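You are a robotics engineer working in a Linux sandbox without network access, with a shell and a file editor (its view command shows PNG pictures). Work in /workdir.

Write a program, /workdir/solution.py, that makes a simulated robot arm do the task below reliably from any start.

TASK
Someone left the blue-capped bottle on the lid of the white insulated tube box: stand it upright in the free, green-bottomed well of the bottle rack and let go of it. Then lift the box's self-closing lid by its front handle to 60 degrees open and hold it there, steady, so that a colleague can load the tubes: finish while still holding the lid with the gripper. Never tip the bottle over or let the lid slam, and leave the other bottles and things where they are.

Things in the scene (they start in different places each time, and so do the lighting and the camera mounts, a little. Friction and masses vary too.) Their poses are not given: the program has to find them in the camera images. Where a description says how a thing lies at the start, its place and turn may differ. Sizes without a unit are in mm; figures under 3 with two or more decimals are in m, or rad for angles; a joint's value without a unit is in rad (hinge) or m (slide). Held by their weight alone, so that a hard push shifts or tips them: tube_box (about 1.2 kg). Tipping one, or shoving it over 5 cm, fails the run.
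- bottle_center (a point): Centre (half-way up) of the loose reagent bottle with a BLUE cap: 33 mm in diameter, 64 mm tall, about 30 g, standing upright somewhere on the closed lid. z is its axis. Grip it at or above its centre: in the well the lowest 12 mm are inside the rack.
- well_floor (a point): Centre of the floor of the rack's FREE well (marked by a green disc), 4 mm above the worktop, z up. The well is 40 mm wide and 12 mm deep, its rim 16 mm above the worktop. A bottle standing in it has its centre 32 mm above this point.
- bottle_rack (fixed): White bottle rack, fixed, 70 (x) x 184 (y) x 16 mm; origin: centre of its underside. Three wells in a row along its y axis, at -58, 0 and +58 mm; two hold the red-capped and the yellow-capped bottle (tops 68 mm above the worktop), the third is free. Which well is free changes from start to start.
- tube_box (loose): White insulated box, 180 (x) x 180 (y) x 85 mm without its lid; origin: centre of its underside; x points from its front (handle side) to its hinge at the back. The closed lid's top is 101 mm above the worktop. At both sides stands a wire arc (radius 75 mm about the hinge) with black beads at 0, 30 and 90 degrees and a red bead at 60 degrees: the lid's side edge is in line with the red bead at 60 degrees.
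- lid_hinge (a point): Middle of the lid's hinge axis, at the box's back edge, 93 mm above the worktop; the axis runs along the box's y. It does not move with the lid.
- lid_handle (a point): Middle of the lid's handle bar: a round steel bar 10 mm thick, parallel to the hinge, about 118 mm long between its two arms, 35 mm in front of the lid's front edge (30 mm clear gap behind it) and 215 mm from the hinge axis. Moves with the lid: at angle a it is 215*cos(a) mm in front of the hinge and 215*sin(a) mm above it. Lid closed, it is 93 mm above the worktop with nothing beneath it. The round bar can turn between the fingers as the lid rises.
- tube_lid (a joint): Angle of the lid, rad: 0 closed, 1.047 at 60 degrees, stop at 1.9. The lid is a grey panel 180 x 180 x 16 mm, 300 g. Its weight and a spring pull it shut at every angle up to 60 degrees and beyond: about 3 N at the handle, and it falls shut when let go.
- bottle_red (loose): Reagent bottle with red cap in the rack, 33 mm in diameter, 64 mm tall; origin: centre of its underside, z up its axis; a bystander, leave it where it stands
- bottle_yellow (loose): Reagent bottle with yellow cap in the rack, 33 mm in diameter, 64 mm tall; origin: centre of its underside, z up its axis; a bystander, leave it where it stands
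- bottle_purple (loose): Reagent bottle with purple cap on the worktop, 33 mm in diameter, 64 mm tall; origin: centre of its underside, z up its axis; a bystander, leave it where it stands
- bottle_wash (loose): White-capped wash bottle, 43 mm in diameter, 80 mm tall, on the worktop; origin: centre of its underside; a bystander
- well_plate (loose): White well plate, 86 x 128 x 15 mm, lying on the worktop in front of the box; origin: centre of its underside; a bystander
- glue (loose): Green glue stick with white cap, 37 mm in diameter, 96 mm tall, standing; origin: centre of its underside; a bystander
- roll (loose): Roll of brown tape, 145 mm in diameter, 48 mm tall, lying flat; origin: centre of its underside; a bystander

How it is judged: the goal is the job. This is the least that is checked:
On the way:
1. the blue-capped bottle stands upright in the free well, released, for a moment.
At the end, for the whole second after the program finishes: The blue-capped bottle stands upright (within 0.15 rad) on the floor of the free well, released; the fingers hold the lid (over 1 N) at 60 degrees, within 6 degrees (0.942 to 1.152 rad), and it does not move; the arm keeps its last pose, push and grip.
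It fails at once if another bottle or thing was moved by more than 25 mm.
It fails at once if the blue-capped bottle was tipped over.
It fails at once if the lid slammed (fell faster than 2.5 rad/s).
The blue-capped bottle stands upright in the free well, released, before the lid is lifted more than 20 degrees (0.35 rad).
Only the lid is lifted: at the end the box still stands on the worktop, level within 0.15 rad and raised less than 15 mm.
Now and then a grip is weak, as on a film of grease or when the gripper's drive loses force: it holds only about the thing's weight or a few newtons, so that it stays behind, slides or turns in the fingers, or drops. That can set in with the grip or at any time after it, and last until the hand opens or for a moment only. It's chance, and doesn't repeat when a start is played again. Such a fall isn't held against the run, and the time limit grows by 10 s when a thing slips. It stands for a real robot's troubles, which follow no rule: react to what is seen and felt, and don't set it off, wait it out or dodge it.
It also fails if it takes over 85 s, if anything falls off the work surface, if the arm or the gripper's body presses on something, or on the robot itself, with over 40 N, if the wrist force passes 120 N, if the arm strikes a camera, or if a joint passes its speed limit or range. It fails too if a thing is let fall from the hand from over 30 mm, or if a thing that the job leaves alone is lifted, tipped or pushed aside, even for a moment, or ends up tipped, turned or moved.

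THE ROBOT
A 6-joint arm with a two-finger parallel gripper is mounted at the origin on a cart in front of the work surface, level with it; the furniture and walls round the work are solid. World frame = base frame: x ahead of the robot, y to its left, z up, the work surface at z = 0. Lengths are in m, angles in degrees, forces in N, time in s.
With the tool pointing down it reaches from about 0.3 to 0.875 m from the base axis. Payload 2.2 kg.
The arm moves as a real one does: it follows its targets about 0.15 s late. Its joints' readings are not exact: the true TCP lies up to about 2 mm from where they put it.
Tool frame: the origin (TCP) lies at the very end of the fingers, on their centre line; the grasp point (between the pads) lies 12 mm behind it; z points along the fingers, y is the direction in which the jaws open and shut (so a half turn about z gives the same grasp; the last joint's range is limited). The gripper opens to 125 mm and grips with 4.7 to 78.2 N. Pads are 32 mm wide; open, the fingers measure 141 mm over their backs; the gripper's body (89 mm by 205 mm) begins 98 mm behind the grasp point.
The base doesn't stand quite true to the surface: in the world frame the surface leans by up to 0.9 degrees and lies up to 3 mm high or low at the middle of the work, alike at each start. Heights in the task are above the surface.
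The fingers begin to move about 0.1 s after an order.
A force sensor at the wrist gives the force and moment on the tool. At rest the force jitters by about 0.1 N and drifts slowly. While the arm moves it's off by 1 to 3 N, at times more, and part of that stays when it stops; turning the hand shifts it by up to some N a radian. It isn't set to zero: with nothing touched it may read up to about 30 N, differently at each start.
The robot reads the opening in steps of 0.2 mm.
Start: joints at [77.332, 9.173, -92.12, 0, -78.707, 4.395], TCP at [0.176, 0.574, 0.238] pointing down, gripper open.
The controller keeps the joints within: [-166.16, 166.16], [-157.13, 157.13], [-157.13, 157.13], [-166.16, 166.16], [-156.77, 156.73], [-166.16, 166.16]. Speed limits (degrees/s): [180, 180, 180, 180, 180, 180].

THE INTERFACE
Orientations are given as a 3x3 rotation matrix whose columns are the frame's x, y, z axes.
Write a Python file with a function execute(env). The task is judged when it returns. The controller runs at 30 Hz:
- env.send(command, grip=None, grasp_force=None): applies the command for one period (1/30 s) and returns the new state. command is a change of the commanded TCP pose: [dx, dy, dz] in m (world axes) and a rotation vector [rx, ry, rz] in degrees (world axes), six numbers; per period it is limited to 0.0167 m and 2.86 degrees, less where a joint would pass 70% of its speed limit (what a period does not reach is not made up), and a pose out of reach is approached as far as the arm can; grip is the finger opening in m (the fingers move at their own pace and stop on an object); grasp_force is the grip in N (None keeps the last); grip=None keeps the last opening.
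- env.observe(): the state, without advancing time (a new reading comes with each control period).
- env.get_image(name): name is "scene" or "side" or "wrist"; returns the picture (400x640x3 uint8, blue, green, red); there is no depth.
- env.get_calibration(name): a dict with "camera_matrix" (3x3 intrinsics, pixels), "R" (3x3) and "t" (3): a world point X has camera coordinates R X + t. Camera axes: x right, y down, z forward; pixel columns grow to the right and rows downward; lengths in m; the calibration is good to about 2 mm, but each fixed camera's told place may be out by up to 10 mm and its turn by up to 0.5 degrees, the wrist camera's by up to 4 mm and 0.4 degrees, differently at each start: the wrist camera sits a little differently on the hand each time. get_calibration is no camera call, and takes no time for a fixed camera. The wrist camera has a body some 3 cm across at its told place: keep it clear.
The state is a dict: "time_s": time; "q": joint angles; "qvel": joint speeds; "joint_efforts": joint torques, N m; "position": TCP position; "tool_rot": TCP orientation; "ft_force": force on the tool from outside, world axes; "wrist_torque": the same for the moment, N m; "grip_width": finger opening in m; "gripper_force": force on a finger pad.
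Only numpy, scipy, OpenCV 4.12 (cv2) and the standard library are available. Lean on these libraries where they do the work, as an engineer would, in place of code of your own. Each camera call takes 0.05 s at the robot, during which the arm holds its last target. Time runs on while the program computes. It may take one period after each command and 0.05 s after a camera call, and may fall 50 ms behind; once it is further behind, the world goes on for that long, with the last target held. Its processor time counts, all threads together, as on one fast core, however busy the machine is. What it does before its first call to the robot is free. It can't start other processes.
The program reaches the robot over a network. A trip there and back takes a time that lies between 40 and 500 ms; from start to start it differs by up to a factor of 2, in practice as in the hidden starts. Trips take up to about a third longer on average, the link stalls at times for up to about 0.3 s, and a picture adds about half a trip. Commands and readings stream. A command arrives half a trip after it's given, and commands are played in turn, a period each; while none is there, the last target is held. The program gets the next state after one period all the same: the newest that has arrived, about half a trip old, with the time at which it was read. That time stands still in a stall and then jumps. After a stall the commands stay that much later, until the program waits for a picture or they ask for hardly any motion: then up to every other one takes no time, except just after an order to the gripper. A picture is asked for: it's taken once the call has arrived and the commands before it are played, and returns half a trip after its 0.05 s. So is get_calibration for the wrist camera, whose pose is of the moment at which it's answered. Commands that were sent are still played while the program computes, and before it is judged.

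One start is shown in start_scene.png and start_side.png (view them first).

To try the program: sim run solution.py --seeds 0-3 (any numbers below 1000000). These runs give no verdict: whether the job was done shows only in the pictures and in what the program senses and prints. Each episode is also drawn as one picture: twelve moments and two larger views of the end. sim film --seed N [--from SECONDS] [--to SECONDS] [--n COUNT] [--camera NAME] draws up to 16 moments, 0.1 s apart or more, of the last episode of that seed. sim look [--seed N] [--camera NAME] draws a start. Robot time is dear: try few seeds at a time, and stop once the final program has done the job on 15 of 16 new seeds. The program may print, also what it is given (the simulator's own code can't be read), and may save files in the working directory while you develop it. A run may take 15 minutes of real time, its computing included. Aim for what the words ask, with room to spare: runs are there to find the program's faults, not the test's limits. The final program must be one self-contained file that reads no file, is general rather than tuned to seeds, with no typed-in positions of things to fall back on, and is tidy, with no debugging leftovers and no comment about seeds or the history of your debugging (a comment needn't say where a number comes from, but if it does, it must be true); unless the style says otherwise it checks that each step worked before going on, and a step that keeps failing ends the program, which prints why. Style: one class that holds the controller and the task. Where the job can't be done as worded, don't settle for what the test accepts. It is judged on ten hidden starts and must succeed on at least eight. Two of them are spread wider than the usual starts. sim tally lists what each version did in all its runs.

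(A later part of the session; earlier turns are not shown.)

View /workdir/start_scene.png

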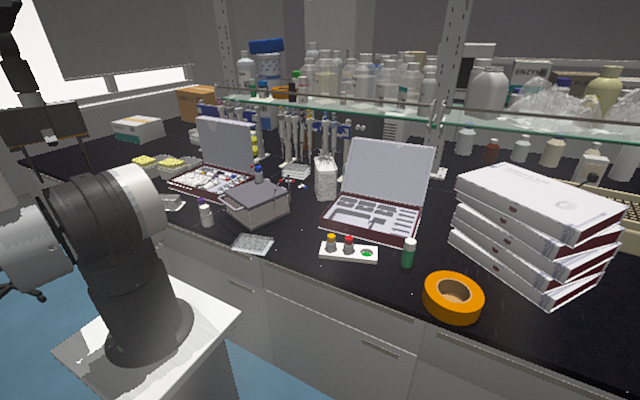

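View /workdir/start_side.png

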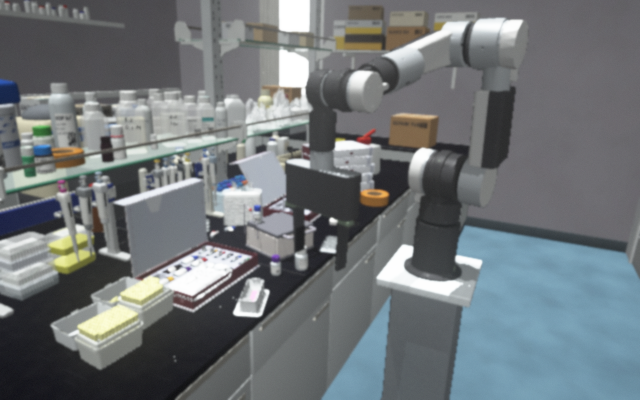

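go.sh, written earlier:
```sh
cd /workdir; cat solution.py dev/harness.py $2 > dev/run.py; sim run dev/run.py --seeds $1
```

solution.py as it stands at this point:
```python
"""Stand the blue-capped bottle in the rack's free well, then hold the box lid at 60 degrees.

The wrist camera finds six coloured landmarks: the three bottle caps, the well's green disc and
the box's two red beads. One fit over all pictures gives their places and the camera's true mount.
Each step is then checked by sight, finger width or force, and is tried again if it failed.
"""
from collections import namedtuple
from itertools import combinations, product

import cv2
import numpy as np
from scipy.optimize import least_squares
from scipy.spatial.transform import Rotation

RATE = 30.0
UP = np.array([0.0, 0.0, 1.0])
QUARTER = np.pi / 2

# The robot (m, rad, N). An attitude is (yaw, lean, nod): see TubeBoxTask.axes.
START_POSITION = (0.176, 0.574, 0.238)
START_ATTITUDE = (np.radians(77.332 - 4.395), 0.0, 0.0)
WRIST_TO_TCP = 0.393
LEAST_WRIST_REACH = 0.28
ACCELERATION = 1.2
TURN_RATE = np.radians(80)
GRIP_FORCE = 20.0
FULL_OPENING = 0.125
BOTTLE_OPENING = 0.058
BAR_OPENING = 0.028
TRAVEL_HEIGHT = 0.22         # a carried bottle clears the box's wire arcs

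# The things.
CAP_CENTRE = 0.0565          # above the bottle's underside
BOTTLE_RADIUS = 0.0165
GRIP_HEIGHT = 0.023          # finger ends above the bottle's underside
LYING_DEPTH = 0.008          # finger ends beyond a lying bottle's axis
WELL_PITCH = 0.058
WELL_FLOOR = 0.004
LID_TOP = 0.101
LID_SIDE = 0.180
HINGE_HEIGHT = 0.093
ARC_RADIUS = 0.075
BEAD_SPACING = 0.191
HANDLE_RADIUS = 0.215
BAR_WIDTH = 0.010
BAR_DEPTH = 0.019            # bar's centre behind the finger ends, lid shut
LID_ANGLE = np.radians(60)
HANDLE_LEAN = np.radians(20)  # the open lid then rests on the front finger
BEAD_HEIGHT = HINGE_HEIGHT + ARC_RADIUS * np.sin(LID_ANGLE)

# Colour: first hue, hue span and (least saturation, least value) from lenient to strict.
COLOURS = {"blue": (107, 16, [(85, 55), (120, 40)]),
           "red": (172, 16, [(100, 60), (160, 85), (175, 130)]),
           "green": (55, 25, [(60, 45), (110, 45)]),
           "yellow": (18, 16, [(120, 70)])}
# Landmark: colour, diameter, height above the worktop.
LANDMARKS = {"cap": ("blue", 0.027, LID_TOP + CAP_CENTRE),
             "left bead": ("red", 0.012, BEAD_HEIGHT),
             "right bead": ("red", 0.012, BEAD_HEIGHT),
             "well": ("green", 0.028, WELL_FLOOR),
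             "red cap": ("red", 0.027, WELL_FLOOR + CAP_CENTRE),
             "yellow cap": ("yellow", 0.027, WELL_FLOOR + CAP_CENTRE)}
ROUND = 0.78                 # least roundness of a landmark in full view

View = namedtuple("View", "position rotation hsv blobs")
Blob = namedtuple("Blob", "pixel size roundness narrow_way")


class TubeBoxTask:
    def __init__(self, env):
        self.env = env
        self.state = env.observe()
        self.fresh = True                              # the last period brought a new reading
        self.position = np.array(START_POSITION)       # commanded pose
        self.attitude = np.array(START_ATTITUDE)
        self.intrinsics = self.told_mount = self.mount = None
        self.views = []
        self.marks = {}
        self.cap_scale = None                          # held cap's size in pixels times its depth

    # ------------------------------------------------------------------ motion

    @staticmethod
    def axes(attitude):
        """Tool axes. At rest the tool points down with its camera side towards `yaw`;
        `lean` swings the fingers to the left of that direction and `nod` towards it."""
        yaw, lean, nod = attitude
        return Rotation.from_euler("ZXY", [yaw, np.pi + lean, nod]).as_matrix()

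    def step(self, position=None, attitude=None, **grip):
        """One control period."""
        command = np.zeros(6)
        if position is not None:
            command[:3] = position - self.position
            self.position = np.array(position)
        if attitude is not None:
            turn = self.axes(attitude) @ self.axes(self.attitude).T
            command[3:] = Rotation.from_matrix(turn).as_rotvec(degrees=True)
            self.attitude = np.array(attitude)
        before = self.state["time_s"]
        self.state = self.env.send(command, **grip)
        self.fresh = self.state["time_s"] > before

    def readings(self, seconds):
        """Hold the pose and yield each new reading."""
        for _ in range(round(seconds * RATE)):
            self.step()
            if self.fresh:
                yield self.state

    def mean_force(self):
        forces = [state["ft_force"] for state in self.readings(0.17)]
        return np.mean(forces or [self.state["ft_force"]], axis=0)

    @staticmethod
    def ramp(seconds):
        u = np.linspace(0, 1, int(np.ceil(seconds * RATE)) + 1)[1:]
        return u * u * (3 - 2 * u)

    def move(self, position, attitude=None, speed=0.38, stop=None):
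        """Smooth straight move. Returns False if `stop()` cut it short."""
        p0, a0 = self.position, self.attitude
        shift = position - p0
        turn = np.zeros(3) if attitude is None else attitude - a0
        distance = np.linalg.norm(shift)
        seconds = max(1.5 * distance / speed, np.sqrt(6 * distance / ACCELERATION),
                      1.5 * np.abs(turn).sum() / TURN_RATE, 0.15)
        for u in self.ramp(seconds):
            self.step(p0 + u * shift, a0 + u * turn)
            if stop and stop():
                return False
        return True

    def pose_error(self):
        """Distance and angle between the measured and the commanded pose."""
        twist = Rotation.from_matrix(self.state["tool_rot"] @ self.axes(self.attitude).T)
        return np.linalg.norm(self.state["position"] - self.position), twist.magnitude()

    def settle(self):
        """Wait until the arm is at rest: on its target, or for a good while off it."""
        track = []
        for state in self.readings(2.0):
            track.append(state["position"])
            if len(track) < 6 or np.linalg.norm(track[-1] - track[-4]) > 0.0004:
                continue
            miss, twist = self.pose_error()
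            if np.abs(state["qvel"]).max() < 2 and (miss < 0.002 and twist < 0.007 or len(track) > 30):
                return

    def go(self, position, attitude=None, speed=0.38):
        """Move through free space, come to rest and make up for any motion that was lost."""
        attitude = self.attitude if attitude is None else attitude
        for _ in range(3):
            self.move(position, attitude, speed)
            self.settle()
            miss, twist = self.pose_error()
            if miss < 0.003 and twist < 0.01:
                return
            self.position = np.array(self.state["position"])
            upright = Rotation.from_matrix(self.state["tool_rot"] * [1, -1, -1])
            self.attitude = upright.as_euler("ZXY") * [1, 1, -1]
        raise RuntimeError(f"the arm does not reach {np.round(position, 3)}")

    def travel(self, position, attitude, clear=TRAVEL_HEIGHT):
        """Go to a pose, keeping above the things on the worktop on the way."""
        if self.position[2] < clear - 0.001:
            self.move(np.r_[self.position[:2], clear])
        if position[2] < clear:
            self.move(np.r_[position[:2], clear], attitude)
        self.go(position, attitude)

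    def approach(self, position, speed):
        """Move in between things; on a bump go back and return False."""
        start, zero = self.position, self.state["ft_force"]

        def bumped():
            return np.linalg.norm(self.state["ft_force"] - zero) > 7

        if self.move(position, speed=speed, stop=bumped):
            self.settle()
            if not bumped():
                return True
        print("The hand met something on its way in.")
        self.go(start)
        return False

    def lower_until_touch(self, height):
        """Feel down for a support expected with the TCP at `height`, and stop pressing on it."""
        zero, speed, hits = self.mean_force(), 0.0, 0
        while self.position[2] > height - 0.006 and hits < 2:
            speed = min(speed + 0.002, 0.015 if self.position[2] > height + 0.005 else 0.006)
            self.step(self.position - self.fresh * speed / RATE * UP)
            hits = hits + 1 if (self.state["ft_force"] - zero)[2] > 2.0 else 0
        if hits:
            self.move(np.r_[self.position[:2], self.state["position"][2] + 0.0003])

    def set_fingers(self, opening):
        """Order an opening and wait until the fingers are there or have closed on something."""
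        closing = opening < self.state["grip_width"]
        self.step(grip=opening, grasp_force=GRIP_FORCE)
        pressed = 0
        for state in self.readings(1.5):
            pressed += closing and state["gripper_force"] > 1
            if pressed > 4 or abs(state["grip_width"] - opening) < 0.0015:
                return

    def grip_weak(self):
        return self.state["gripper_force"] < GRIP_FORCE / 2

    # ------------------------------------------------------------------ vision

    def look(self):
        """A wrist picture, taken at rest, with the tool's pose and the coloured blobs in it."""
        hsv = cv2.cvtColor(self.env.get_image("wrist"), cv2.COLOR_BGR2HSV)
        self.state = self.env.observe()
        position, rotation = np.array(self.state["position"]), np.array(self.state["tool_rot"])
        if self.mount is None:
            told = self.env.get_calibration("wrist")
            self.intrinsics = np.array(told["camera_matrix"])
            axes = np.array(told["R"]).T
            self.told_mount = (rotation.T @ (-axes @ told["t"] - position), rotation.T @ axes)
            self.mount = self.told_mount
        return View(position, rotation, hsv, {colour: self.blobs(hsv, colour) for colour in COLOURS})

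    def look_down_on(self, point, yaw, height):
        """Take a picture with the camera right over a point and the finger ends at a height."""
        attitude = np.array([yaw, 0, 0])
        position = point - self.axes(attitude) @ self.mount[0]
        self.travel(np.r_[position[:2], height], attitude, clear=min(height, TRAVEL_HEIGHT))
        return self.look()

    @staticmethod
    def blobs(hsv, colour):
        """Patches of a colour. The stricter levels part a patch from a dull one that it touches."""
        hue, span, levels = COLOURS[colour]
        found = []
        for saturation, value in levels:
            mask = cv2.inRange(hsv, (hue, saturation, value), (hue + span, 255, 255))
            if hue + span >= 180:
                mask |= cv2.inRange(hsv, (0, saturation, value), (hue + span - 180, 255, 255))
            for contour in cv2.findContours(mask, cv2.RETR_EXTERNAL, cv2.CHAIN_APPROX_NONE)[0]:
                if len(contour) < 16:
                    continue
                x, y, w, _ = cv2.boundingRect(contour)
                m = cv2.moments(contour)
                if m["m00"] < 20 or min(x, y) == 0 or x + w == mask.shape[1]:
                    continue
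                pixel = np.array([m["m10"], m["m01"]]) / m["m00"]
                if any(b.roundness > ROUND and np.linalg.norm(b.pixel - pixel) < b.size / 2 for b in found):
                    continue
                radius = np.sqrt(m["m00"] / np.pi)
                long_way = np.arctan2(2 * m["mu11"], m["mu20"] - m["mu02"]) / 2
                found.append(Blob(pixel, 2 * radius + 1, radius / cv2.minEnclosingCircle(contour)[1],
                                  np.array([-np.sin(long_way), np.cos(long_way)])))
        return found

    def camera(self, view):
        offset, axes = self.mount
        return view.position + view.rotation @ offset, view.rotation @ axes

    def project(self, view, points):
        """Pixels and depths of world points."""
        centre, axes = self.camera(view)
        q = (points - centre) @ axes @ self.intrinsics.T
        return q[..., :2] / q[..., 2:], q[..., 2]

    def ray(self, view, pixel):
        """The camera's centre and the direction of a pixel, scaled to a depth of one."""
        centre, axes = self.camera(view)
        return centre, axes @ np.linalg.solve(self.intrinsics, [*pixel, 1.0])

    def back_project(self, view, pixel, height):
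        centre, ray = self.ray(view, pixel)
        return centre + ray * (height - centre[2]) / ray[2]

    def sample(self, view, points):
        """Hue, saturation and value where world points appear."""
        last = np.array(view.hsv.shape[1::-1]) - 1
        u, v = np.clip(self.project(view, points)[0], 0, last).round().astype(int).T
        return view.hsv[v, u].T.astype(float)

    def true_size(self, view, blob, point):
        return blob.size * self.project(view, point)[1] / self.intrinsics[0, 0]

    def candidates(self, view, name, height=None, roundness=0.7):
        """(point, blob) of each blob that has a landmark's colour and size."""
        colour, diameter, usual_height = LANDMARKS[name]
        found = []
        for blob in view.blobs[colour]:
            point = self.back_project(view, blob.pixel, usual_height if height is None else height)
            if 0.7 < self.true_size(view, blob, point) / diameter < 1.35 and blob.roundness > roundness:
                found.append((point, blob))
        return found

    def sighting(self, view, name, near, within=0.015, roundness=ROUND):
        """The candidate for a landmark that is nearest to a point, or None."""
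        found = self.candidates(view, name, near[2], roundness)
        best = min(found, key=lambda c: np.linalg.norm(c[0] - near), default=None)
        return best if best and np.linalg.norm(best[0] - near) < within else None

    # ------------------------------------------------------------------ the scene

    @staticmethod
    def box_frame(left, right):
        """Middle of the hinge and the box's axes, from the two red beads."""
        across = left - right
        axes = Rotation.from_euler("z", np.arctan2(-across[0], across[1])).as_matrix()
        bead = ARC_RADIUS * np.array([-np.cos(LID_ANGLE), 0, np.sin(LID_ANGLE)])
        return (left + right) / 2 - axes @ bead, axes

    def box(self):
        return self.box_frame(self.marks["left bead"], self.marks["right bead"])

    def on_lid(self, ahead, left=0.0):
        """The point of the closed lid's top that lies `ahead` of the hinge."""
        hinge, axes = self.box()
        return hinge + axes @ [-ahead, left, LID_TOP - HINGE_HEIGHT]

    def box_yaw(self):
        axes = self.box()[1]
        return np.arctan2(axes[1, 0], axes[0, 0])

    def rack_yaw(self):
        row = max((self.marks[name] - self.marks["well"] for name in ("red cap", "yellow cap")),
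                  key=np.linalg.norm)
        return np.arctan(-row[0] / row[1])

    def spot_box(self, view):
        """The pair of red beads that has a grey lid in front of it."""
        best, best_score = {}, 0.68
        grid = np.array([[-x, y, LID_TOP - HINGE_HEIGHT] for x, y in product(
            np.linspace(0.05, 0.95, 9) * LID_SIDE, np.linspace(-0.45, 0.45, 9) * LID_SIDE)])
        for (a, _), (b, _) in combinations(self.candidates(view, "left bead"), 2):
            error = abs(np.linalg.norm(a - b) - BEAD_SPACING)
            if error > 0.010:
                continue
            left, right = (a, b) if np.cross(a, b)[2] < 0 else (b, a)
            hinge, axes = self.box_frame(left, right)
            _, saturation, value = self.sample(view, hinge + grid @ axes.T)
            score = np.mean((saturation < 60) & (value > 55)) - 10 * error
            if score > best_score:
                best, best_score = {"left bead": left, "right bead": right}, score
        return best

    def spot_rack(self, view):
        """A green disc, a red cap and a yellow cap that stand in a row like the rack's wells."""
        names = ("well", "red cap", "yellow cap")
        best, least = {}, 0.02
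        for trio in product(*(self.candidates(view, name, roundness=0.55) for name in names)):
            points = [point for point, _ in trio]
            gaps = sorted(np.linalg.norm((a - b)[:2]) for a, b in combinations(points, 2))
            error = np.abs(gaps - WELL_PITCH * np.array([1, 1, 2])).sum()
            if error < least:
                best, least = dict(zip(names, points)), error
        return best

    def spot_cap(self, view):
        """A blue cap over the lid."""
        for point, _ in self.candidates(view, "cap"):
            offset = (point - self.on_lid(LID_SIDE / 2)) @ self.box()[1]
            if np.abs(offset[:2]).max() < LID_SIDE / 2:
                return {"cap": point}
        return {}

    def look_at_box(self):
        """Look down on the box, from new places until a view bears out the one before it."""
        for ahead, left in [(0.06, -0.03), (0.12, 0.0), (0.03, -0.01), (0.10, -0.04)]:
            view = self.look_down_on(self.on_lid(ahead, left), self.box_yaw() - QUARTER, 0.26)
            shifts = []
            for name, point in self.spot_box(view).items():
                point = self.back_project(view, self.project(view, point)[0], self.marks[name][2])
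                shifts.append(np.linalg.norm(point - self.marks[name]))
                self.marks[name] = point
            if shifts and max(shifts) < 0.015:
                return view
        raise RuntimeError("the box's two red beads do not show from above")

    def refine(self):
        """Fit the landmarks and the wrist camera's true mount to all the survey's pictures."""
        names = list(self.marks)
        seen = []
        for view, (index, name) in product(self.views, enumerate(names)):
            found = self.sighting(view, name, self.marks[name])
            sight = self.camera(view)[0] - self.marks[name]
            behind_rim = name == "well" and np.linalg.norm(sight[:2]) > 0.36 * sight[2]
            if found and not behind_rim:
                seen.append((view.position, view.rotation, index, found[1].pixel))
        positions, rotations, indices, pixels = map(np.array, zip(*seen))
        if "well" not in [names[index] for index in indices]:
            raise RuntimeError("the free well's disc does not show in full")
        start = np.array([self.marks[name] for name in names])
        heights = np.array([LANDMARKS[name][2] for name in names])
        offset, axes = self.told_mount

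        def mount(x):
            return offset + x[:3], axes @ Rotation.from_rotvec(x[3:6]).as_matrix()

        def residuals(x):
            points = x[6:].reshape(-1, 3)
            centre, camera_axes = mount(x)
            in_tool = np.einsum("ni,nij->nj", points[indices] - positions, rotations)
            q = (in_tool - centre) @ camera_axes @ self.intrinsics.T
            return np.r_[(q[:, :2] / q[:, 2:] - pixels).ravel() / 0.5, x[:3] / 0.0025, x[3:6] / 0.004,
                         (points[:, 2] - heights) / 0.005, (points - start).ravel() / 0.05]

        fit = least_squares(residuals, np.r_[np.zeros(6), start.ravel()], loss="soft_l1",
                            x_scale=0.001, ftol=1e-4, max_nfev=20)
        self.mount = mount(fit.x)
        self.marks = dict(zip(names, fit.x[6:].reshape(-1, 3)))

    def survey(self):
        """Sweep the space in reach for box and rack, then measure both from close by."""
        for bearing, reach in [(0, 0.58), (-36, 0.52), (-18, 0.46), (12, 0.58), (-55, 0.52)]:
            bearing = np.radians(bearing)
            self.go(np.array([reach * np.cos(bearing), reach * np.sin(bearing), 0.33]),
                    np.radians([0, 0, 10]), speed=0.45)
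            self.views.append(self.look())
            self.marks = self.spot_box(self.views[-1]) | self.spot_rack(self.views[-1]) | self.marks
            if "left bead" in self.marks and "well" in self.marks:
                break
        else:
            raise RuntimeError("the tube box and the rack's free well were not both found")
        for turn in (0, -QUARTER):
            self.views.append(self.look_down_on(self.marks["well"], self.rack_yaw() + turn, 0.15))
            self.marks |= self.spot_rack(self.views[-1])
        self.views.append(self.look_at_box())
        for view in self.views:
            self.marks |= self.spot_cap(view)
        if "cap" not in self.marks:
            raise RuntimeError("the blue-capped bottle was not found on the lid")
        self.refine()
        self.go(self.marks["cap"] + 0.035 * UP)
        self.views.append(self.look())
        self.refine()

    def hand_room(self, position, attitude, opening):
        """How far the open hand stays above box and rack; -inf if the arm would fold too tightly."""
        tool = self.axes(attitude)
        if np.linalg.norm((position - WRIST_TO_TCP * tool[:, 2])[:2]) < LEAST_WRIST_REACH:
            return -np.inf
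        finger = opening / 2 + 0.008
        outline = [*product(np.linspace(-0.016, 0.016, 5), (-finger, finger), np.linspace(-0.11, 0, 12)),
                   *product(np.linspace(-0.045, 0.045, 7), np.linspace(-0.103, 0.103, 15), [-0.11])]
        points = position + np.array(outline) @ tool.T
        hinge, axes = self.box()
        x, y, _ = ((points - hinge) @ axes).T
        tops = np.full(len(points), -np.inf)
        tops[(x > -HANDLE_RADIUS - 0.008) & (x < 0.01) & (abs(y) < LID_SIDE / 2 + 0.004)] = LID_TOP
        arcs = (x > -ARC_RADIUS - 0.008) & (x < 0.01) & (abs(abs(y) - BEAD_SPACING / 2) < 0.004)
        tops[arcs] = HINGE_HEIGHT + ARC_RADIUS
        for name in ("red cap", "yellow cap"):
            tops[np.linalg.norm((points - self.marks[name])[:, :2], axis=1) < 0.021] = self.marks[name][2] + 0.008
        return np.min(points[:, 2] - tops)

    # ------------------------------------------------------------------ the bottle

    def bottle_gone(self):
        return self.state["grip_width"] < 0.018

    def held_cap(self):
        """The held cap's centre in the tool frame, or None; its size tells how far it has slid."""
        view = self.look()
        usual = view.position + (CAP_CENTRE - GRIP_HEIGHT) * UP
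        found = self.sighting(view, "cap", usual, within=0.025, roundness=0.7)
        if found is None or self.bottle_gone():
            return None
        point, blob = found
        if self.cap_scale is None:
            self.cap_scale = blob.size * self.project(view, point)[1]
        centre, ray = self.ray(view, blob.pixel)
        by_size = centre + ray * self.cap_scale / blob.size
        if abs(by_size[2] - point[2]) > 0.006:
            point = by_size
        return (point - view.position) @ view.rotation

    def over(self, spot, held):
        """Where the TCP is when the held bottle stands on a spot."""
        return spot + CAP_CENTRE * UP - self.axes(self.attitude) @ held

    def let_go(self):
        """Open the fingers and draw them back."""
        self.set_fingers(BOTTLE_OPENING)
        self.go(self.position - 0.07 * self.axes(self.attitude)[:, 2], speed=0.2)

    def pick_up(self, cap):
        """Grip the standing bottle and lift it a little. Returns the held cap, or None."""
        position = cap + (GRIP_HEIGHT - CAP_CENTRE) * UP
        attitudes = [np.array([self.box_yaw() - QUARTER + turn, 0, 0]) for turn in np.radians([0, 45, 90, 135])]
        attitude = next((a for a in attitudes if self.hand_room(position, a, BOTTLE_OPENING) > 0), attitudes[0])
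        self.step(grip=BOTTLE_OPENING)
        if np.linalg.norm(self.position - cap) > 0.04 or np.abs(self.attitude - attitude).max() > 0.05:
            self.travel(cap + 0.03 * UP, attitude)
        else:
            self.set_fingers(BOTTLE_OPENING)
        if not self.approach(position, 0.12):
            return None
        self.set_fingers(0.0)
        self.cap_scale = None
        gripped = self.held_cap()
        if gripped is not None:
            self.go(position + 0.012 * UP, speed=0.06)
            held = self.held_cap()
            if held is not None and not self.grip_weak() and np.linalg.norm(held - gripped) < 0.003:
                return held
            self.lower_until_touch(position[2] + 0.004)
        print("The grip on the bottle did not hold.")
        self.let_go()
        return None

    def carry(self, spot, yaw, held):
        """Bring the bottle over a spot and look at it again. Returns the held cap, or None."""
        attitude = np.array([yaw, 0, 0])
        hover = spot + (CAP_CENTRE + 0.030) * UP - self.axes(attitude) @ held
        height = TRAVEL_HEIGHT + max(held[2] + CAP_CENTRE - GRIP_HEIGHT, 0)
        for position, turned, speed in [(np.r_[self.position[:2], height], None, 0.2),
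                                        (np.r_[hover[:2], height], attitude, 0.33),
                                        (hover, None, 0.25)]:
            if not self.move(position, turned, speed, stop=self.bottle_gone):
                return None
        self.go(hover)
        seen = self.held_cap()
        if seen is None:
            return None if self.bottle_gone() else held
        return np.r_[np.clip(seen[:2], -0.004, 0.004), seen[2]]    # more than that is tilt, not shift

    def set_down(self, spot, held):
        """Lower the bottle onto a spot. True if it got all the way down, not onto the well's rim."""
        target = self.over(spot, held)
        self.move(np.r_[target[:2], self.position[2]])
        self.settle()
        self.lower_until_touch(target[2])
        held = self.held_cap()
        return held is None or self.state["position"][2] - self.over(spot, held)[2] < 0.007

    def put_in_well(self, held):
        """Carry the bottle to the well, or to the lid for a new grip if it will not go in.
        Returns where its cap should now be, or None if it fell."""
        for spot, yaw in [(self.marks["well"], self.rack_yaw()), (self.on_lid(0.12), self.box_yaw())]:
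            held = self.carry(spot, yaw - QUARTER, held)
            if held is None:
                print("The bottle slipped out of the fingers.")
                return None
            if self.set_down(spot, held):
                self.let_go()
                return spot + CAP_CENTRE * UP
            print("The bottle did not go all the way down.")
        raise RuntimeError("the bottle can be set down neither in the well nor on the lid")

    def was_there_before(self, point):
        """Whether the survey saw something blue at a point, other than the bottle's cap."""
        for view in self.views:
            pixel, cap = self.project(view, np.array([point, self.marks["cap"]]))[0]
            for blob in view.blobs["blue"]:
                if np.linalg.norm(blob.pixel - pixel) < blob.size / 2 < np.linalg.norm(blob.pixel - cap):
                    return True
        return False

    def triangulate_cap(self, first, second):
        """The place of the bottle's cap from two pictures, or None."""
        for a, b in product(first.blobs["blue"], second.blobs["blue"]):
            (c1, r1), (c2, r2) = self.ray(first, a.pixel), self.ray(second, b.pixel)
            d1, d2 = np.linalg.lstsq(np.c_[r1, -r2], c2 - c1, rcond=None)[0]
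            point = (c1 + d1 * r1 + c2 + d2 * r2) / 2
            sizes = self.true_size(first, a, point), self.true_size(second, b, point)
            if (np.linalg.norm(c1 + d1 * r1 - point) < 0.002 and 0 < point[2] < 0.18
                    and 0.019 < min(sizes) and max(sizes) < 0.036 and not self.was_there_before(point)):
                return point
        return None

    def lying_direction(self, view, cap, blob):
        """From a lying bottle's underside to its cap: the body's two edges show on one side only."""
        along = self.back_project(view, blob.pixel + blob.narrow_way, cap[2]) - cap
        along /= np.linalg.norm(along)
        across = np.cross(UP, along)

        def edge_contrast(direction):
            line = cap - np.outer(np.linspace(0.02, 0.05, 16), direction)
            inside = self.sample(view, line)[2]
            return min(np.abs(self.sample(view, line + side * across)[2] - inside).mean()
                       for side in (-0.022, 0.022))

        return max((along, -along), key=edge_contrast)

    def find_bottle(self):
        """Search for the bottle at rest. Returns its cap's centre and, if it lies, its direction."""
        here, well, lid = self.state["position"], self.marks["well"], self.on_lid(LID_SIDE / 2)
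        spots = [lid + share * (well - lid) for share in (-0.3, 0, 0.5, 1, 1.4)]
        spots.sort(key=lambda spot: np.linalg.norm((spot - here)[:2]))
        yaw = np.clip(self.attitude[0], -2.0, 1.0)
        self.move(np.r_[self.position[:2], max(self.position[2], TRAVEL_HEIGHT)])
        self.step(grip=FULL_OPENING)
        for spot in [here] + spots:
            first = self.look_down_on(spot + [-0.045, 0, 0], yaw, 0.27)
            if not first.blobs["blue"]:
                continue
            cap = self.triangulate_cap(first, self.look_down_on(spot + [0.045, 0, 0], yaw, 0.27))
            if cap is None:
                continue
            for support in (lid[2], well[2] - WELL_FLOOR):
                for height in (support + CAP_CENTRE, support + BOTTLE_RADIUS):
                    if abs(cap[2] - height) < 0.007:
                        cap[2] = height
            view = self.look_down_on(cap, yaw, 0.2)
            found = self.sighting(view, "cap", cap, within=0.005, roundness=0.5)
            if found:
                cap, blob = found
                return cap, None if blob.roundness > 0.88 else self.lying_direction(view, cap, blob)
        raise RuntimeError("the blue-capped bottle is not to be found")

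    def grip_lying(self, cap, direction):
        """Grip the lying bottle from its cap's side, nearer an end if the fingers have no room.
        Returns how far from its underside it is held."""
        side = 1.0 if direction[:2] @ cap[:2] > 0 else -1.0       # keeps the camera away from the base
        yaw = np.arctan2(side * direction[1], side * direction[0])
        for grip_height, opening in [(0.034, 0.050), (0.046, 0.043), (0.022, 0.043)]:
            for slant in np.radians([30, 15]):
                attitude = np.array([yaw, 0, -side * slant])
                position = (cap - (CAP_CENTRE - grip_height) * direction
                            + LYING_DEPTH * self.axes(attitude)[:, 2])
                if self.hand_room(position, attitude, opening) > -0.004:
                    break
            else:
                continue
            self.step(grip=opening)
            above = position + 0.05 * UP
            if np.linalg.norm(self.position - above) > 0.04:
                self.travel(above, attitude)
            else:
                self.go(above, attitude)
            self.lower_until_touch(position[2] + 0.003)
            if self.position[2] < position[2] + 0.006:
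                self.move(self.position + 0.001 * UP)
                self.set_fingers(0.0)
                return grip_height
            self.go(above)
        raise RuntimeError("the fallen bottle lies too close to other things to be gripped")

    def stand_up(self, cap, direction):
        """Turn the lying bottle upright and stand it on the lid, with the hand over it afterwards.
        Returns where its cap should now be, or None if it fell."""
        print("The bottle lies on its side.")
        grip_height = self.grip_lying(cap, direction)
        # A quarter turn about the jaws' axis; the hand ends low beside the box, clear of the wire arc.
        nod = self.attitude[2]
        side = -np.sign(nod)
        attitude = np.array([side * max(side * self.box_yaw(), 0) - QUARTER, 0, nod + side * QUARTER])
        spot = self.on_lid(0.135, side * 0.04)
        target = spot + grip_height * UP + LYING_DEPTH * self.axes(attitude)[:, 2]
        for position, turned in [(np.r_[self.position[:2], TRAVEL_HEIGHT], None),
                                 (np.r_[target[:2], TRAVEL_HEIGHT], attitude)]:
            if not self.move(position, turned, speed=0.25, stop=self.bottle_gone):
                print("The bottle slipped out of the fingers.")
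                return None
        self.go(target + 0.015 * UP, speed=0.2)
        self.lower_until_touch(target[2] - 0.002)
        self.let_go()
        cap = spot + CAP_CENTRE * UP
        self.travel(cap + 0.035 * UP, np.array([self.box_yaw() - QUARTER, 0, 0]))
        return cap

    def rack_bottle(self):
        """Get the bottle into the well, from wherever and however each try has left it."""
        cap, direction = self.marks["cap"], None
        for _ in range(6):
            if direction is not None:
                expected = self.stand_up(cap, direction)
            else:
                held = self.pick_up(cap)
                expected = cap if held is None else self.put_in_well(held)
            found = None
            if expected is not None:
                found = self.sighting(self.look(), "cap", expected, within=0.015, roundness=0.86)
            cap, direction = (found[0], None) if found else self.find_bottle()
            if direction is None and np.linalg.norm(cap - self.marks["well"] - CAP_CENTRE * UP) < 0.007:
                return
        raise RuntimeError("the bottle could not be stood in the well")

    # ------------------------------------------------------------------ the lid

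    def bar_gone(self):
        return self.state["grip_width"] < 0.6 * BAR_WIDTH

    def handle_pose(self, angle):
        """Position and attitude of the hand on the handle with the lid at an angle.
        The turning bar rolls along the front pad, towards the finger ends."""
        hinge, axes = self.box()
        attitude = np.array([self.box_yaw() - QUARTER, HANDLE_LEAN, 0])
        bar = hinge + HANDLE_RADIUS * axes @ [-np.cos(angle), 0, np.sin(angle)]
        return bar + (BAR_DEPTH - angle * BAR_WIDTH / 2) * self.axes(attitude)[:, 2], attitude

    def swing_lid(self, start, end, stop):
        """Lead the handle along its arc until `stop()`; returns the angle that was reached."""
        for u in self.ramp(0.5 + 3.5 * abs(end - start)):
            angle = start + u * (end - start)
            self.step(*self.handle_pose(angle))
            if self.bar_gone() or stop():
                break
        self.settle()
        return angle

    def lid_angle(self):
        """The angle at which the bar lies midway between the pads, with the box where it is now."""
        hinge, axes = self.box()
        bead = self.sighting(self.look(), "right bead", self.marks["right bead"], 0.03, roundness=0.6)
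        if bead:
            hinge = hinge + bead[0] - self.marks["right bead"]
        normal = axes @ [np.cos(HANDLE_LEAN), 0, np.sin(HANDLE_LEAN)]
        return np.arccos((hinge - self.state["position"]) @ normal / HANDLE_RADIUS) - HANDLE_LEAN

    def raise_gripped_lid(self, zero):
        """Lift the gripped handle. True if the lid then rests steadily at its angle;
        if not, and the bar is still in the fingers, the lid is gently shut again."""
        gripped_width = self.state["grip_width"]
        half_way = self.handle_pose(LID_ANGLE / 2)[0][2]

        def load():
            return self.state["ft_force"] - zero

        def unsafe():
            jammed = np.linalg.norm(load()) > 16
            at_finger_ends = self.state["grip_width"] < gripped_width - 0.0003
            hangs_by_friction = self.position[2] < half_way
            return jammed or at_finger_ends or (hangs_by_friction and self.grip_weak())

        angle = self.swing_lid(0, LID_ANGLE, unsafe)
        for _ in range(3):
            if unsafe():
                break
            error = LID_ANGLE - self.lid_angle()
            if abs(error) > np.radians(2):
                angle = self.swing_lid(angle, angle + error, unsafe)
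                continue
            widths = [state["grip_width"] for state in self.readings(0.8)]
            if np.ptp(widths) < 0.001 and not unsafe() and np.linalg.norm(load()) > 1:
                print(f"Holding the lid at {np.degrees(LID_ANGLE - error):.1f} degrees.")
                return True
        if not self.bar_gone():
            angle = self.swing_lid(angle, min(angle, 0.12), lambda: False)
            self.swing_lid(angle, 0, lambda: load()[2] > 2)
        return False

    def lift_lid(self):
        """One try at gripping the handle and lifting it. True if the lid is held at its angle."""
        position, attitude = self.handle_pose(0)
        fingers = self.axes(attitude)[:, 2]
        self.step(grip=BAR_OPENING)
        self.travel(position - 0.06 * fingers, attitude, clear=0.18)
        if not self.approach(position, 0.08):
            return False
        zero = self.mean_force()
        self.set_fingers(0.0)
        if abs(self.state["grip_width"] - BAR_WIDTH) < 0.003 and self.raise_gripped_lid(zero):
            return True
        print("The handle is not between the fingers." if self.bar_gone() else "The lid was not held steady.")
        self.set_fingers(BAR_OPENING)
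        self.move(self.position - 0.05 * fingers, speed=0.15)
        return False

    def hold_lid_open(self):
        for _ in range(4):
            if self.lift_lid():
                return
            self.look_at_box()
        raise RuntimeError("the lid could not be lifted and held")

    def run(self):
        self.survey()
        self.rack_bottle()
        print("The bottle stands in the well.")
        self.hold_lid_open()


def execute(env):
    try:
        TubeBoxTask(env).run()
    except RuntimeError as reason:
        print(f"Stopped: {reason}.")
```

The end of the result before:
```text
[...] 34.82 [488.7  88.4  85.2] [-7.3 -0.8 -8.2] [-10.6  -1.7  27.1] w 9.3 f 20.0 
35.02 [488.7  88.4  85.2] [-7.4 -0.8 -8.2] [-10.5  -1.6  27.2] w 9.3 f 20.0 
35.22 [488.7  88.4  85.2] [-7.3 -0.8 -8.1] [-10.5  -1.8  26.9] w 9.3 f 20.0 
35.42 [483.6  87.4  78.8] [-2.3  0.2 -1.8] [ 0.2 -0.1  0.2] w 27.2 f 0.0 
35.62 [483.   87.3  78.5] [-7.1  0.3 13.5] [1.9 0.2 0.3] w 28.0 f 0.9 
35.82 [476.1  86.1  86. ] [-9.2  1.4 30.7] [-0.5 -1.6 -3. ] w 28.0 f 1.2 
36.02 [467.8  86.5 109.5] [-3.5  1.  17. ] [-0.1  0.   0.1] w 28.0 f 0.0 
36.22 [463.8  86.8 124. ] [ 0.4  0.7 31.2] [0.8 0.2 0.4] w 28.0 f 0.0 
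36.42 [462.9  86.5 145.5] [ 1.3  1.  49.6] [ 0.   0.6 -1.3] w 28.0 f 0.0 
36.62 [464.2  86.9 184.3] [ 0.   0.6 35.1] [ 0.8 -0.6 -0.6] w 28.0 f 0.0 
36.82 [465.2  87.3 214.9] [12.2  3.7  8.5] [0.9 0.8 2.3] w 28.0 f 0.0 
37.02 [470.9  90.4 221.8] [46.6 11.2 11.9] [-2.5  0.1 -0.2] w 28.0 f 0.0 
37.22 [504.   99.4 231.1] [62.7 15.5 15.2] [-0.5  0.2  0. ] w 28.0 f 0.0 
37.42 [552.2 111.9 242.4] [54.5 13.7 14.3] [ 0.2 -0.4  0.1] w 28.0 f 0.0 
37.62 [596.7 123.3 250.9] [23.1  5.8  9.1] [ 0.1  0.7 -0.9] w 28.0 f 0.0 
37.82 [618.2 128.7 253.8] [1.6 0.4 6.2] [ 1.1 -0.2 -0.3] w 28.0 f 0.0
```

```bash
cd /workdir; python3 - <<'E'
s=open('solution.py').read()
def rep(a,b):
    global s
    assert a in s,a
    s=s.replace(a,b)
rep('''    def swing_lid(self, start, end, stop):
        """Lead the handle along its arc until `stop()`; returns the angle that was reached."""
        for u in self.ramp(0.5 + 3.5 * abs(end - start)):''','''    def swing_lid(self, start, end, stop, speed=0.43):
        """Lead the handle along its arc until `stop()`; returns the angle that was reached."""
        for u in self.ramp(0.5 + 1.5 * abs(end - start) / speed):''')
rep('''            angle = self.swing_lid(angle, min(angle, 0.12), lambda: False)
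            self.swing_lid(angle, 0, lambda: load()[2] > 2)
''','''            if angle > NEARLY_SHUT:
                angle = self.swing_lid(angle, NEARLY_SHUT, lambda: load()[2] > 6)
            self.swing_lid(angle, -0.01, lambda: load()[2] > 2.5, speed=0.055)
''')
rep("HANDLE_LEAN = ","NEARLY_SHUT = 0.11           # with the bar slid to the finger ends, the lid lands just below this\nHANDLE_LEAN = ")
rep('''            self.look_at_box()
        raise''','''            self.step(grip=FULL_OPENING)
            self.look_at_box()
        raise''')
open('solution.py','w').write(s)
E
sh dev/go.sh 14 dev/hookE.py; python3 -m pyflakes solution.py 2>&1|head; awk 'length>112' solution.py; wc -l solution.py; sed -n '1,75p;560,780p' solution.py
```

```text
seed 14: ran (49.3 s, 0.05 s of it while the program computed)
  peaks (forces smoothed over 0.04 s; joint_speed as a share of its limit): {'wrist_N': 9.69, 'joint_speed': 0.48}
  printed:
      [16.1] held_cap [-0.0009  0.0004 -0.0335]
      [17.1] held_cap [-0.0009  0.0004 -0.0335]
      [21.1] held_cap [-0.0012  0.0004 -0.0335]
      [24.6] lower_until_touch 1.0
      [24.9] held_cap [-0.0011  0.0005 -0.0335]
    The bottle stands in the well.
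    The handle is not between the fingers.
    Holding the lid at 59.3 degrees.
      bead shift [ 2.0155 -1.2708  0.    ] width 0.009455999999999999 19.998755156993866
    data/r_218480306.pkl t=47.9 mount [ 0.9818 -1.145   0.269 ] yaws 4 -30
seed 14 drawn, picture: /workdir/pics/film_27_14.png
1 run
            tops[np.linalg.norm((points - self.marks[name])[:, :2], axis=1) < 0.021] = self.marks[name][2] + 0.008
780 solution.py
"""Stand the blue-capped bottle in the rack's free well, then hold the box lid at 60 degrees.

The wrist camera finds six coloured landmarks: the three bottle caps, the well's green disc and
the box's two red beads. One fit over all pictures gives their places and the camera's true mount.
Each step is then checked by sight, finger width or force, and is tried again if it failed.
"""
from collections import namedtuple
from itertools import combinations, product

import cv2
import numpy as np
from scipy.optimize import least_squares
from scipy.spatial.transform import Rotation

RATE = 30.0
UP = np.array([0.0, 0.0, 1.0])
QUARTER = np.pi / 2

# The robot (m, rad, N). An attitude is (yaw, lean, nod): see TubeBoxTask.axes.
START_POSITION = (0.176, 0.574, 0.238)
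START_ATTITUDE = (np.radians(77.332 - 4.395), 0.0, 0.0)
WRIST_TO_TCP = 0.393
LEAST_WRIST_REACH = 0.28
ACCELERATION = 1.2
TURN_RATE = np.radians(80)
GRIP_FORCE = 20.0
FULL_OPENING = 0.125
BOTTLE_OPENING = 0.058
BAR_OPENING = 0.028
TRAVEL_HEIGHT = 0.22         # a carried bottle clears the box's wire arcs

# The things.
CAP_CENTRE = 0.0565          # above the bottle's underside
BOTTLE_RADIUS = 0.0165
GRIP_HEIGHT = 0.023          # finger ends above the bottle's underside
LYING_DEPTH = 0.008          # finger ends beyond a lying bottle's axis
WELL_PITCH = 0.058
WELL_FLOOR = 0.004
LID_TOP = 0.101
LID_SIDE = 0.180
HINGE_HEIGHT = 0.093
ARC_RADIUS = 0.075
BEAD_SPACING = 0.191
HANDLE_RADIUS = 0.215
BAR_WIDTH = 0.010
BAR_DEPTH = 0.019            # bar's centre behind the finger ends, lid shut
LID_ANGLE = np.radians(60)
NEARLY_SHUT = 0.11           # with the bar slid to the finger ends, the lid lands just below this
HANDLE_LEAN = np.radians(20)  # the open lid then rests on the front finger
BEAD_HEIGHT = HINGE_HEIGHT + ARC_RADIUS * np.sin(LID_ANGLE)

# Colour: first hue, hue span and (least saturation, least value) from lenient to strict.
COLOURS = {"blue": (107, 16, [(85, 55), (120, 40)]),
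           "red": (172, 16, [(100, 60), (160, 85), (175, 130)]),
           "green": (55, 25, [(60, 45), (110, 45)]),
           "yellow": (18, 16, [(120, 70)])}
# Landmark: colour, diameter, height above the worktop.
LANDMARKS = {"cap": ("blue", 0.027, LID_TOP + CAP_CENTRE),
             "left bead": ("red", 0.012, BEAD_HEIGHT),
             "right bead": ("red", 0.012, BEAD_HEIGHT),
             "well": ("green", 0.028, WELL_FLOOR),
             "red cap": ("red", 0.027, WELL_FLOOR + CAP_CENTRE),
             "yellow cap": ("yellow", 0.027, WELL_FLOOR + CAP_CENTRE)}
ROUND = 0.78                 # least roundness of a landmark in full view

View = namedtuple("View", "position rotation hsv blobs")
Blob = namedtuple("Blob", "pixel size roundness narrow_way")


class TubeBoxTask:
    def __init__(self, env):
        self.env = env
        self.state = env.observe()
        self.fresh = True                              # the last period brought a new reading
        self.position = np.array(START_POSITION)       # commanded pose
        """The place of the bottle's cap from two pictures, or None."""
        for a, b in product(first.blobs["blue"], second.blobs["blue"]):
            (c1, r1), (c2, r2) = self.ray(first, a.pixel), self.ray(second, b.pixel)
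            d1, d2 = np.linalg.lstsq(np.c_[r1, -r2], c2 - c1, rcond=None)[0]
            point = (c1 + d1 * r1 + c2 + d2 * r2) / 2
            sizes = self.true_size(first, a, point), self.true_size(second, b, point)
            if (np.linalg.norm(c1 + d1 * r1 - point) < 0.002 and 0 < point[2] < 0.18
                    and 0.019 < min(sizes) and max(sizes) < 0.036 and not self.was_there_before(point)):
                return point
        return None

    def lying_direction(self, view, cap, blob):
        """From a lying bottle's underside to its cap: the body's two edges show on one side only."""
        along = self.back_project(view, blob.pixel + blob.narrow_way, cap[2]) - cap
        along /= np.linalg.norm(along)
        across = np.cross(UP, along)

        def edge_contrast(direction):
            line = cap - np.outer(np.linspace(0.02, 0.05, 16), direction)
            inside = self.sample(view, line)[2]
            return min(np.abs(self.sample(view, line + side * across)[2] - inside).mean()
                       for side in (-0.022, 0.022))

        return max((along, -along), key=edge_contrast)

    def find_bottle(self):
        """Search for the bottle at rest. Returns its cap's centre and, if it lies, its direction."""
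        here, well, lid = self.state["position"], self.marks["well"], self.on_lid(LID_SIDE / 2)
        spots = [lid + share * (well - lid) for share in (-0.3, 0, 0.5, 1, 1.4)]
        spots.sort(key=lambda spot: np.linalg.norm((spot - here)[:2]))
        yaw = np.clip(self.attitude[0], -2.0, 1.0)
        self.move(np.r_[self.position[:2], max(self.position[2], TRAVEL_HEIGHT)])
        self.step(grip=FULL_OPENING)
        for spot in [here] + spots:
            first = self.look_down_on(spot + [-0.045, 0, 0], yaw, 0.27)
            if not first.blobs["blue"]:
                continue
            cap = self.triangulate_cap(first, self.look_down_on(spot + [0.045, 0, 0], yaw, 0.27))
            if cap is None:
                continue
            for support in (lid[2], well[2] - WELL_FLOOR):
                for height in (support + CAP_CENTRE, support + BOTTLE_RADIUS):
                    if abs(cap[2] - height) < 0.007:
                        cap[2] = height
            view = self.look_down_on(cap, yaw, 0.2)
            found = self.sighting(view, "cap", cap, within=0.005, roundness=0.5)
            if found:
                cap, blob = found
                return cap, None if blob.roundness > 0.88 else self.lying_direction(view, cap, blob)
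        raise RuntimeError("the blue-capped bottle is not to be found")

    def grip_lying(self, cap, direction):
        """Grip the lying bottle from its cap's side, nearer an end if the fingers have no room.
        Returns how far from its underside it is held."""
        side = 1.0 if direction[:2] @ cap[:2] > 0 else -1.0       # keeps the camera away from the base
        yaw = np.arctan2(side * direction[1], side * direction[0])
        for grip_height, opening in [(0.034, 0.050), (0.046, 0.043), (0.022, 0.043)]:
            for slant in np.radians([30, 15]):
                attitude = np.array([yaw, 0, -side * slant])
                position = (cap - (CAP_CENTRE - grip_height) * direction
                            + LYING_DEPTH * self.axes(attitude)[:, 2])
                if self.hand_room(position, attitude, opening) > -0.004:
                    break
            else:
                continue
            self.step(grip=opening)
            above = position + 0.05 * UP
            if np.linalg.norm(self.position - above) > 0.04:
                self.travel(above, attitude)
            else:
                self.go(above, attitude)
            self.lower_until_touch(position[2] + 0.003)
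            if self.position[2] < position[2] + 0.006:
                self.move(self.position + 0.001 * UP)
                self.set_fingers(0.0)
                return grip_height
            self.go(above)
        raise RuntimeError("the fallen bottle lies too close to other things to be gripped")

    def stand_up(self, cap, direction):
        """Turn the lying bottle upright and stand it on the lid, with the hand over it afterwards.
        Returns where its cap should now be, or None if it fell."""
        print("The bottle lies on its side.")
        grip_height = self.grip_lying(cap, direction)
        # A quarter turn about the jaws' axis; the hand ends low beside the box, clear of the wire arc.
        nod = self.attitude[2]
        side = -np.sign(nod)
        attitude = np.array([side * max(side * self.box_yaw(), 0) - QUARTER, 0, nod + side * QUARTER])
        spot = self.on_lid(0.135, side * 0.04)
        target = spot + grip_height * UP + LYING_DEPTH * self.axes(attitude)[:, 2]
        for position, turned in [(np.r_[self.position[:2], TRAVEL_HEIGHT], None),
                                 (np.r_[target[:2], TRAVEL_HEIGHT], attitude)]:
            if not self.move(position, turned, speed=0.25, stop=self.bottle_gone):
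                print("The bottle slipped out of the fingers.")
                return None
        self.go(target + 0.015 * UP, speed=0.2)
        self.lower_until_touch(target[2] - 0.002)
        self.let_go()
        cap = spot + CAP_CENTRE * UP
        self.travel(cap + 0.035 * UP, np.array([self.box_yaw() - QUARTER, 0, 0]))
        return cap

    def rack_bottle(self):
        """Get the bottle into the well, from wherever and however each try has left it."""
        cap, direction = self.marks["cap"], None
        for _ in range(6):
            if direction is not None:
                expected = self.stand_up(cap, direction)
            else:
                held = self.pick_up(cap)
                expected = cap if held is None else self.put_in_well(held)
            found = None
            if expected is not None:
                found = self.sighting(self.look(), "cap", expected, within=0.015, roundness=0.86)
            cap, direction = (found[0], None) if found else self.find_bottle()
            if direction is None and np.linalg.norm(cap - self.marks["well"] - CAP_CENTRE * UP) < 0.007:
                return
        raise RuntimeError("the bottle could not be stood in the well")

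    # ------------------------------------------------------------------ the lid

    def bar_gone(self):
        return self.state["grip_width"] < 0.6 * BAR_WIDTH

    def handle_pose(self, angle):
        """Position and attitude of the hand on the handle with the lid at an angle.
        The turning bar rolls along the front pad, towards the finger ends."""
        hinge, axes = self.box()
        attitude = np.array([self.box_yaw() - QUARTER, HANDLE_LEAN, 0])
        bar = hinge + HANDLE_RADIUS * axes @ [-np.cos(angle), 0, np.sin(angle)]
        return bar + (BAR_DEPTH - angle * BAR_WIDTH / 2) * self.axes(attitude)[:, 2], attitude

    def swing_lid(self, start, end, stop, speed=0.43):
        """Lead the handle along its arc until `stop()`; returns the angle that was reached."""
        for u in self.ramp(0.5 + 1.5 * abs(end - start) / speed):
            angle = start + u * (end - start)
            self.step(*self.handle_pose(angle))
            if self.bar_gone() or stop():
                break
        self.settle()
        return angle

    def lid_angle(self):
        """The angle at which the bar lies midway between the pads, with the box where it is now."""
        hinge, axes = self.box()
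        bead = self.sighting(self.look(), "right bead", self.marks["right bead"], 0.03, roundness=0.6)
        if bead:
            hinge = hinge + bead[0] - self.marks["right bead"]
        normal = axes @ [np.cos(HANDLE_LEAN), 0, np.sin(HANDLE_LEAN)]
        return np.arccos((hinge - self.state["position"]) @ normal / HANDLE_RADIUS) - HANDLE_LEAN

    def raise_gripped_lid(self, zero):
        """Lift the gripped handle. True if the lid then rests steadily at its angle;
        if not, and the bar is still in the fingers, the lid is gently shut again."""
        gripped_width = self.state["grip_width"]
        half_way = self.handle_pose(LID_ANGLE / 2)[0][2]

        def load():
            return self.state["ft_force"] - zero

        def unsafe():
            jammed = np.linalg.norm(load()) > 16
            at_finger_ends = self.state["grip_width"] < gripped_width - 0.0003
            hangs_by_friction = self.position[2] < half_way
            return jammed or at_finger_ends or (hangs_by_friction and self.grip_weak())

        angle = self.swing_lid(0, LID_ANGLE, unsafe)
        for _ in range(3):
            if unsafe():
                break
            error = LID_ANGLE - self.lid_angle()
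            if abs(error) > np.radians(2):
                angle = self.swing_lid(angle, angle + error, unsafe)
                continue
            widths = [state["grip_width"] for state in self.readings(0.8)]
            if np.ptp(widths) < 0.001 and not unsafe() and np.linalg.norm(load()) > 1:
                print(f"Holding the lid at {np.degrees(LID_ANGLE - error):.1f} degrees.")
                return True
        if not self.bar_gone():
            if angle > NEARLY_SHUT:
                angle = self.swing_lid(angle, NEARLY_SHUT, lambda: load()[2] > 6)
            self.swing_lid(angle, -0.01, lambda: load()[2] > 2.5, speed=0.055)
        return False

    def lift_lid(self):
        """One try at gripping the handle and lifting it. True if the lid is held at its angle."""
        position, attitude = self.handle_pose(0)
        fingers = self.axes(attitude)[:, 2]
        self.step(grip=BAR_OPENING)
        self.travel(position - 0.06 * fingers, attitude, clear=0.18)
        if not self.approach(position, 0.08):
            return False
        zero = self.mean_force()
        self.set_fingers(0.0)
        if abs(self.state["grip_width"] - BAR_WIDTH) < 0.003 and self.raise_gripped_lid(zero):
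            return True
        print("The handle is not between the fingers." if self.bar_gone() else "The lid was not held steady.")
        self.set_fingers(BAR_OPENING)
        self.move(self.position - 0.05 * fingers, speed=0.15)
        return False

    def hold_lid_open(self):
        for _ in range(4):
            if self.lift_lid():
                return
            self.step(grip=FULL_OPENING)
            self.look_at_box()
        raise RuntimeError("the lid could not be lifted and held")

    def run(self):
        self.survey()
        self.rack_bottle()
        print("The bottle stands in the well.")
        self.hold_lid_open()


def execute(env):
    try:
        TubeBoxTask(env).run()
    except RuntimeError as reason:
        print(f"Stopped: {reason}.")
```

```bash
cd /workdir; python3 - <<'E'
s=open('solution.py').read()
def rep(a,b):
    global s
    assert a in s,a
    s=s.replace(a,b)
rep('''        for name in ("red cap", "yellow cap"):
            tops[np.linalg.norm((points - self.marks[name])[:, :2], axis=1) < 0.021] = self.marks[name][2] + 0.008
''','''        for cap in (self.marks["red cap"], self.marks["yellow cap"]):
            tops[np.linalg.norm((points - cap)[:, :2], axis=1) < BOTTLE_RADIUS + 0.004] = cap[2] + 0.008
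''')
a=s.index("# The robot (m");b=s.index("# Colour: first hue")
s=s[:a]+'''# The robot (m, rad, s). An attitude is (yaw, lean, nod): see TubeBoxTask.axes.
START_POSITION = (0.176, 0.574, 0.238)
START_ATTITUDE = (np.radians(77.332 - 4.395), 0.0, 0.0)
WRIST_TO_TCP = 0.393
LEAST_WRIST_REACH = 0.28
FULL_OPENING = 0.125
ACCELERATION = 1.2
TURN_RATE = np.radians(80)

# The sizes of the things.
BOTTLE_RADIUS = 0.0165
CAP_CENTRE = 0.0565           # above the bottle's underside
WELL_PITCH = 0.058
WELL_FLOOR = 0.004
LID_TOP = 0.101
LID_SIDE = 0.180
LID_ANGLE = np.radians(60)
HINGE_HEIGHT = 0.093
HANDLE_RADIUS = 0.215
BAR_WIDTH = 0.010
ARC_RADIUS = 0.075
BEAD_SPACING = 0.191
BEAD_HEIGHT = HINGE_HEIGHT + ARC_RADIUS * np.sin(LID_ANGLE)

# How they are handled.
GRIP_FORCE = 20.0
BOTTLE_OPENING = 0.058
GRIP_HEIGHT = 0.023           # finger ends above the standing bottle's underside
LYING_DEPTH = 0.008           # finger ends beyond a lying bottle's axis
TRAVEL_HEIGHT = 0.22          # a carried bottle clears the box's wire arcs
BAR_OPENING = 0.028
BAR_DEPTH = 0.019             # bar's centre behind the finger ends, lid shut
HANDLE_LEAN = np.radians(20)  # the open lid then rests on the front finger
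NEARLY_SHUT = 0.11            # with the bar slid to the finger ends, the lid lands just below this

'''+s[b:]
rep("ROUND = 0.78                 #","ROUND = 0.78                  #")
open('solution.py','w').write(s)
E
cat > dev/hookF.py <<'E'
def _hook(t):
    f=t.set_down;n=[0]
    def g(spot,held):
        n[0]+=1
        return f(spot+([.008,0,0] if n[0]==1 else 0),held)
    t.set_down=g
E
sh dev/go.sh 15 dev/hookF.py; sim run solution.py --seeds 100-103
```

```text
seed 15: ran (59.83 s, 0.06 s of it while the program computed)
  peaks (forces smoothed over 0.04 s; joint_speed as a share of its limit): {'wrist_N': 26.09, 'joint_speed': 0.64}
  printed:
      [16.5] held_cap [-0.0011  0.0001 -0.0335]
      [17.5] held_cap [-0.001   0.0001 -0.0335]
      [21.3] held_cap [ 0.0003  0.0009 -0.0335]
      [24.2] lower_until_touch 9.6
      [24.5] held_cap [-0.0001  0.001  -0.0335]
    The bottle did not go all the way down.
      [28.7] held_cap [ 0.0001  0.001  -0.0335]
      [32.7] lower_until_touch -1.9
      [33.0] held_cap [-0.0001  0.001  -0.0335]
      [36.9] held_cap [ 0.0002  0.0005 -0.0335]
      [37.9] held_cap [ 0.0003  0.0005 -0.0335]
      [41.8] held_cap [ 0.0003  0.0005 -0.0335]
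      [45.4] lower_until_touch 0.3
      [45.7] held_cap [ 0.0002  0.0004 -0.0335]
    The bottle stands in the well.
    Holding the lid at 59.1 degrees.
      bead shift [ 2.8953 -1.9474  0.    ] width 0.009455999999999999 19.999852180480957
    data/r_218567015.pkl t=58.4 mount [-2.0594  3.6542  2.9179] yaws -10 25
seed 15 drawn, picture: /workdir/pics/film_28_15.png
1 run
seed 100: ran (38.72 s)
  peaks (forces smoothed over 0.04 s; joint_speed as a share of its limit): {'wrist_N': 9.52, 'joint_speed': 0.49}
  printed:
    The bottle stands in the well.
    Holding the lid at 59.2 degrees.
seed 101: ran (39.61 s)
  peaks (forces smoothed over 0.04 s; joint_speed as a share of its limit): {'wrist_N': 11.08, 'joint_speed': 0.53}
  printed:
    The bottle stands in the well.
    Holding the lid at 59.2 degrees.
seed 102: ran (41.35 s)
  peaks (forces smoothed over 0.04 s; joint_speed as a share of its limit): {'wrist_N': 11.72, 'joint_speed': 0.49}
  printed:
    The bottle stands in the well.
    Holding the lid at 59.2 degrees.
seed 103: ran (40.78 s)
  peaks (forces smoothed over 0.04 s; joint_speed as a share of its limit): {'wrist_N': 9.17, 'joint_speed': 0.48}
  printed:
    The bottle stands in the well.
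    Holding the lid at 59.2 degrees.
seed 100 drawn, picture: /workdir/pics/film_32_100.png
seed 101 drawn, picture: /workdir/pics/film_32_101.png
seed 102 drawn, picture: /workdir/pics/film_32_102.png
seed 103 drawn, picture: /workdir/pics/film_32_103.png
4 run
```

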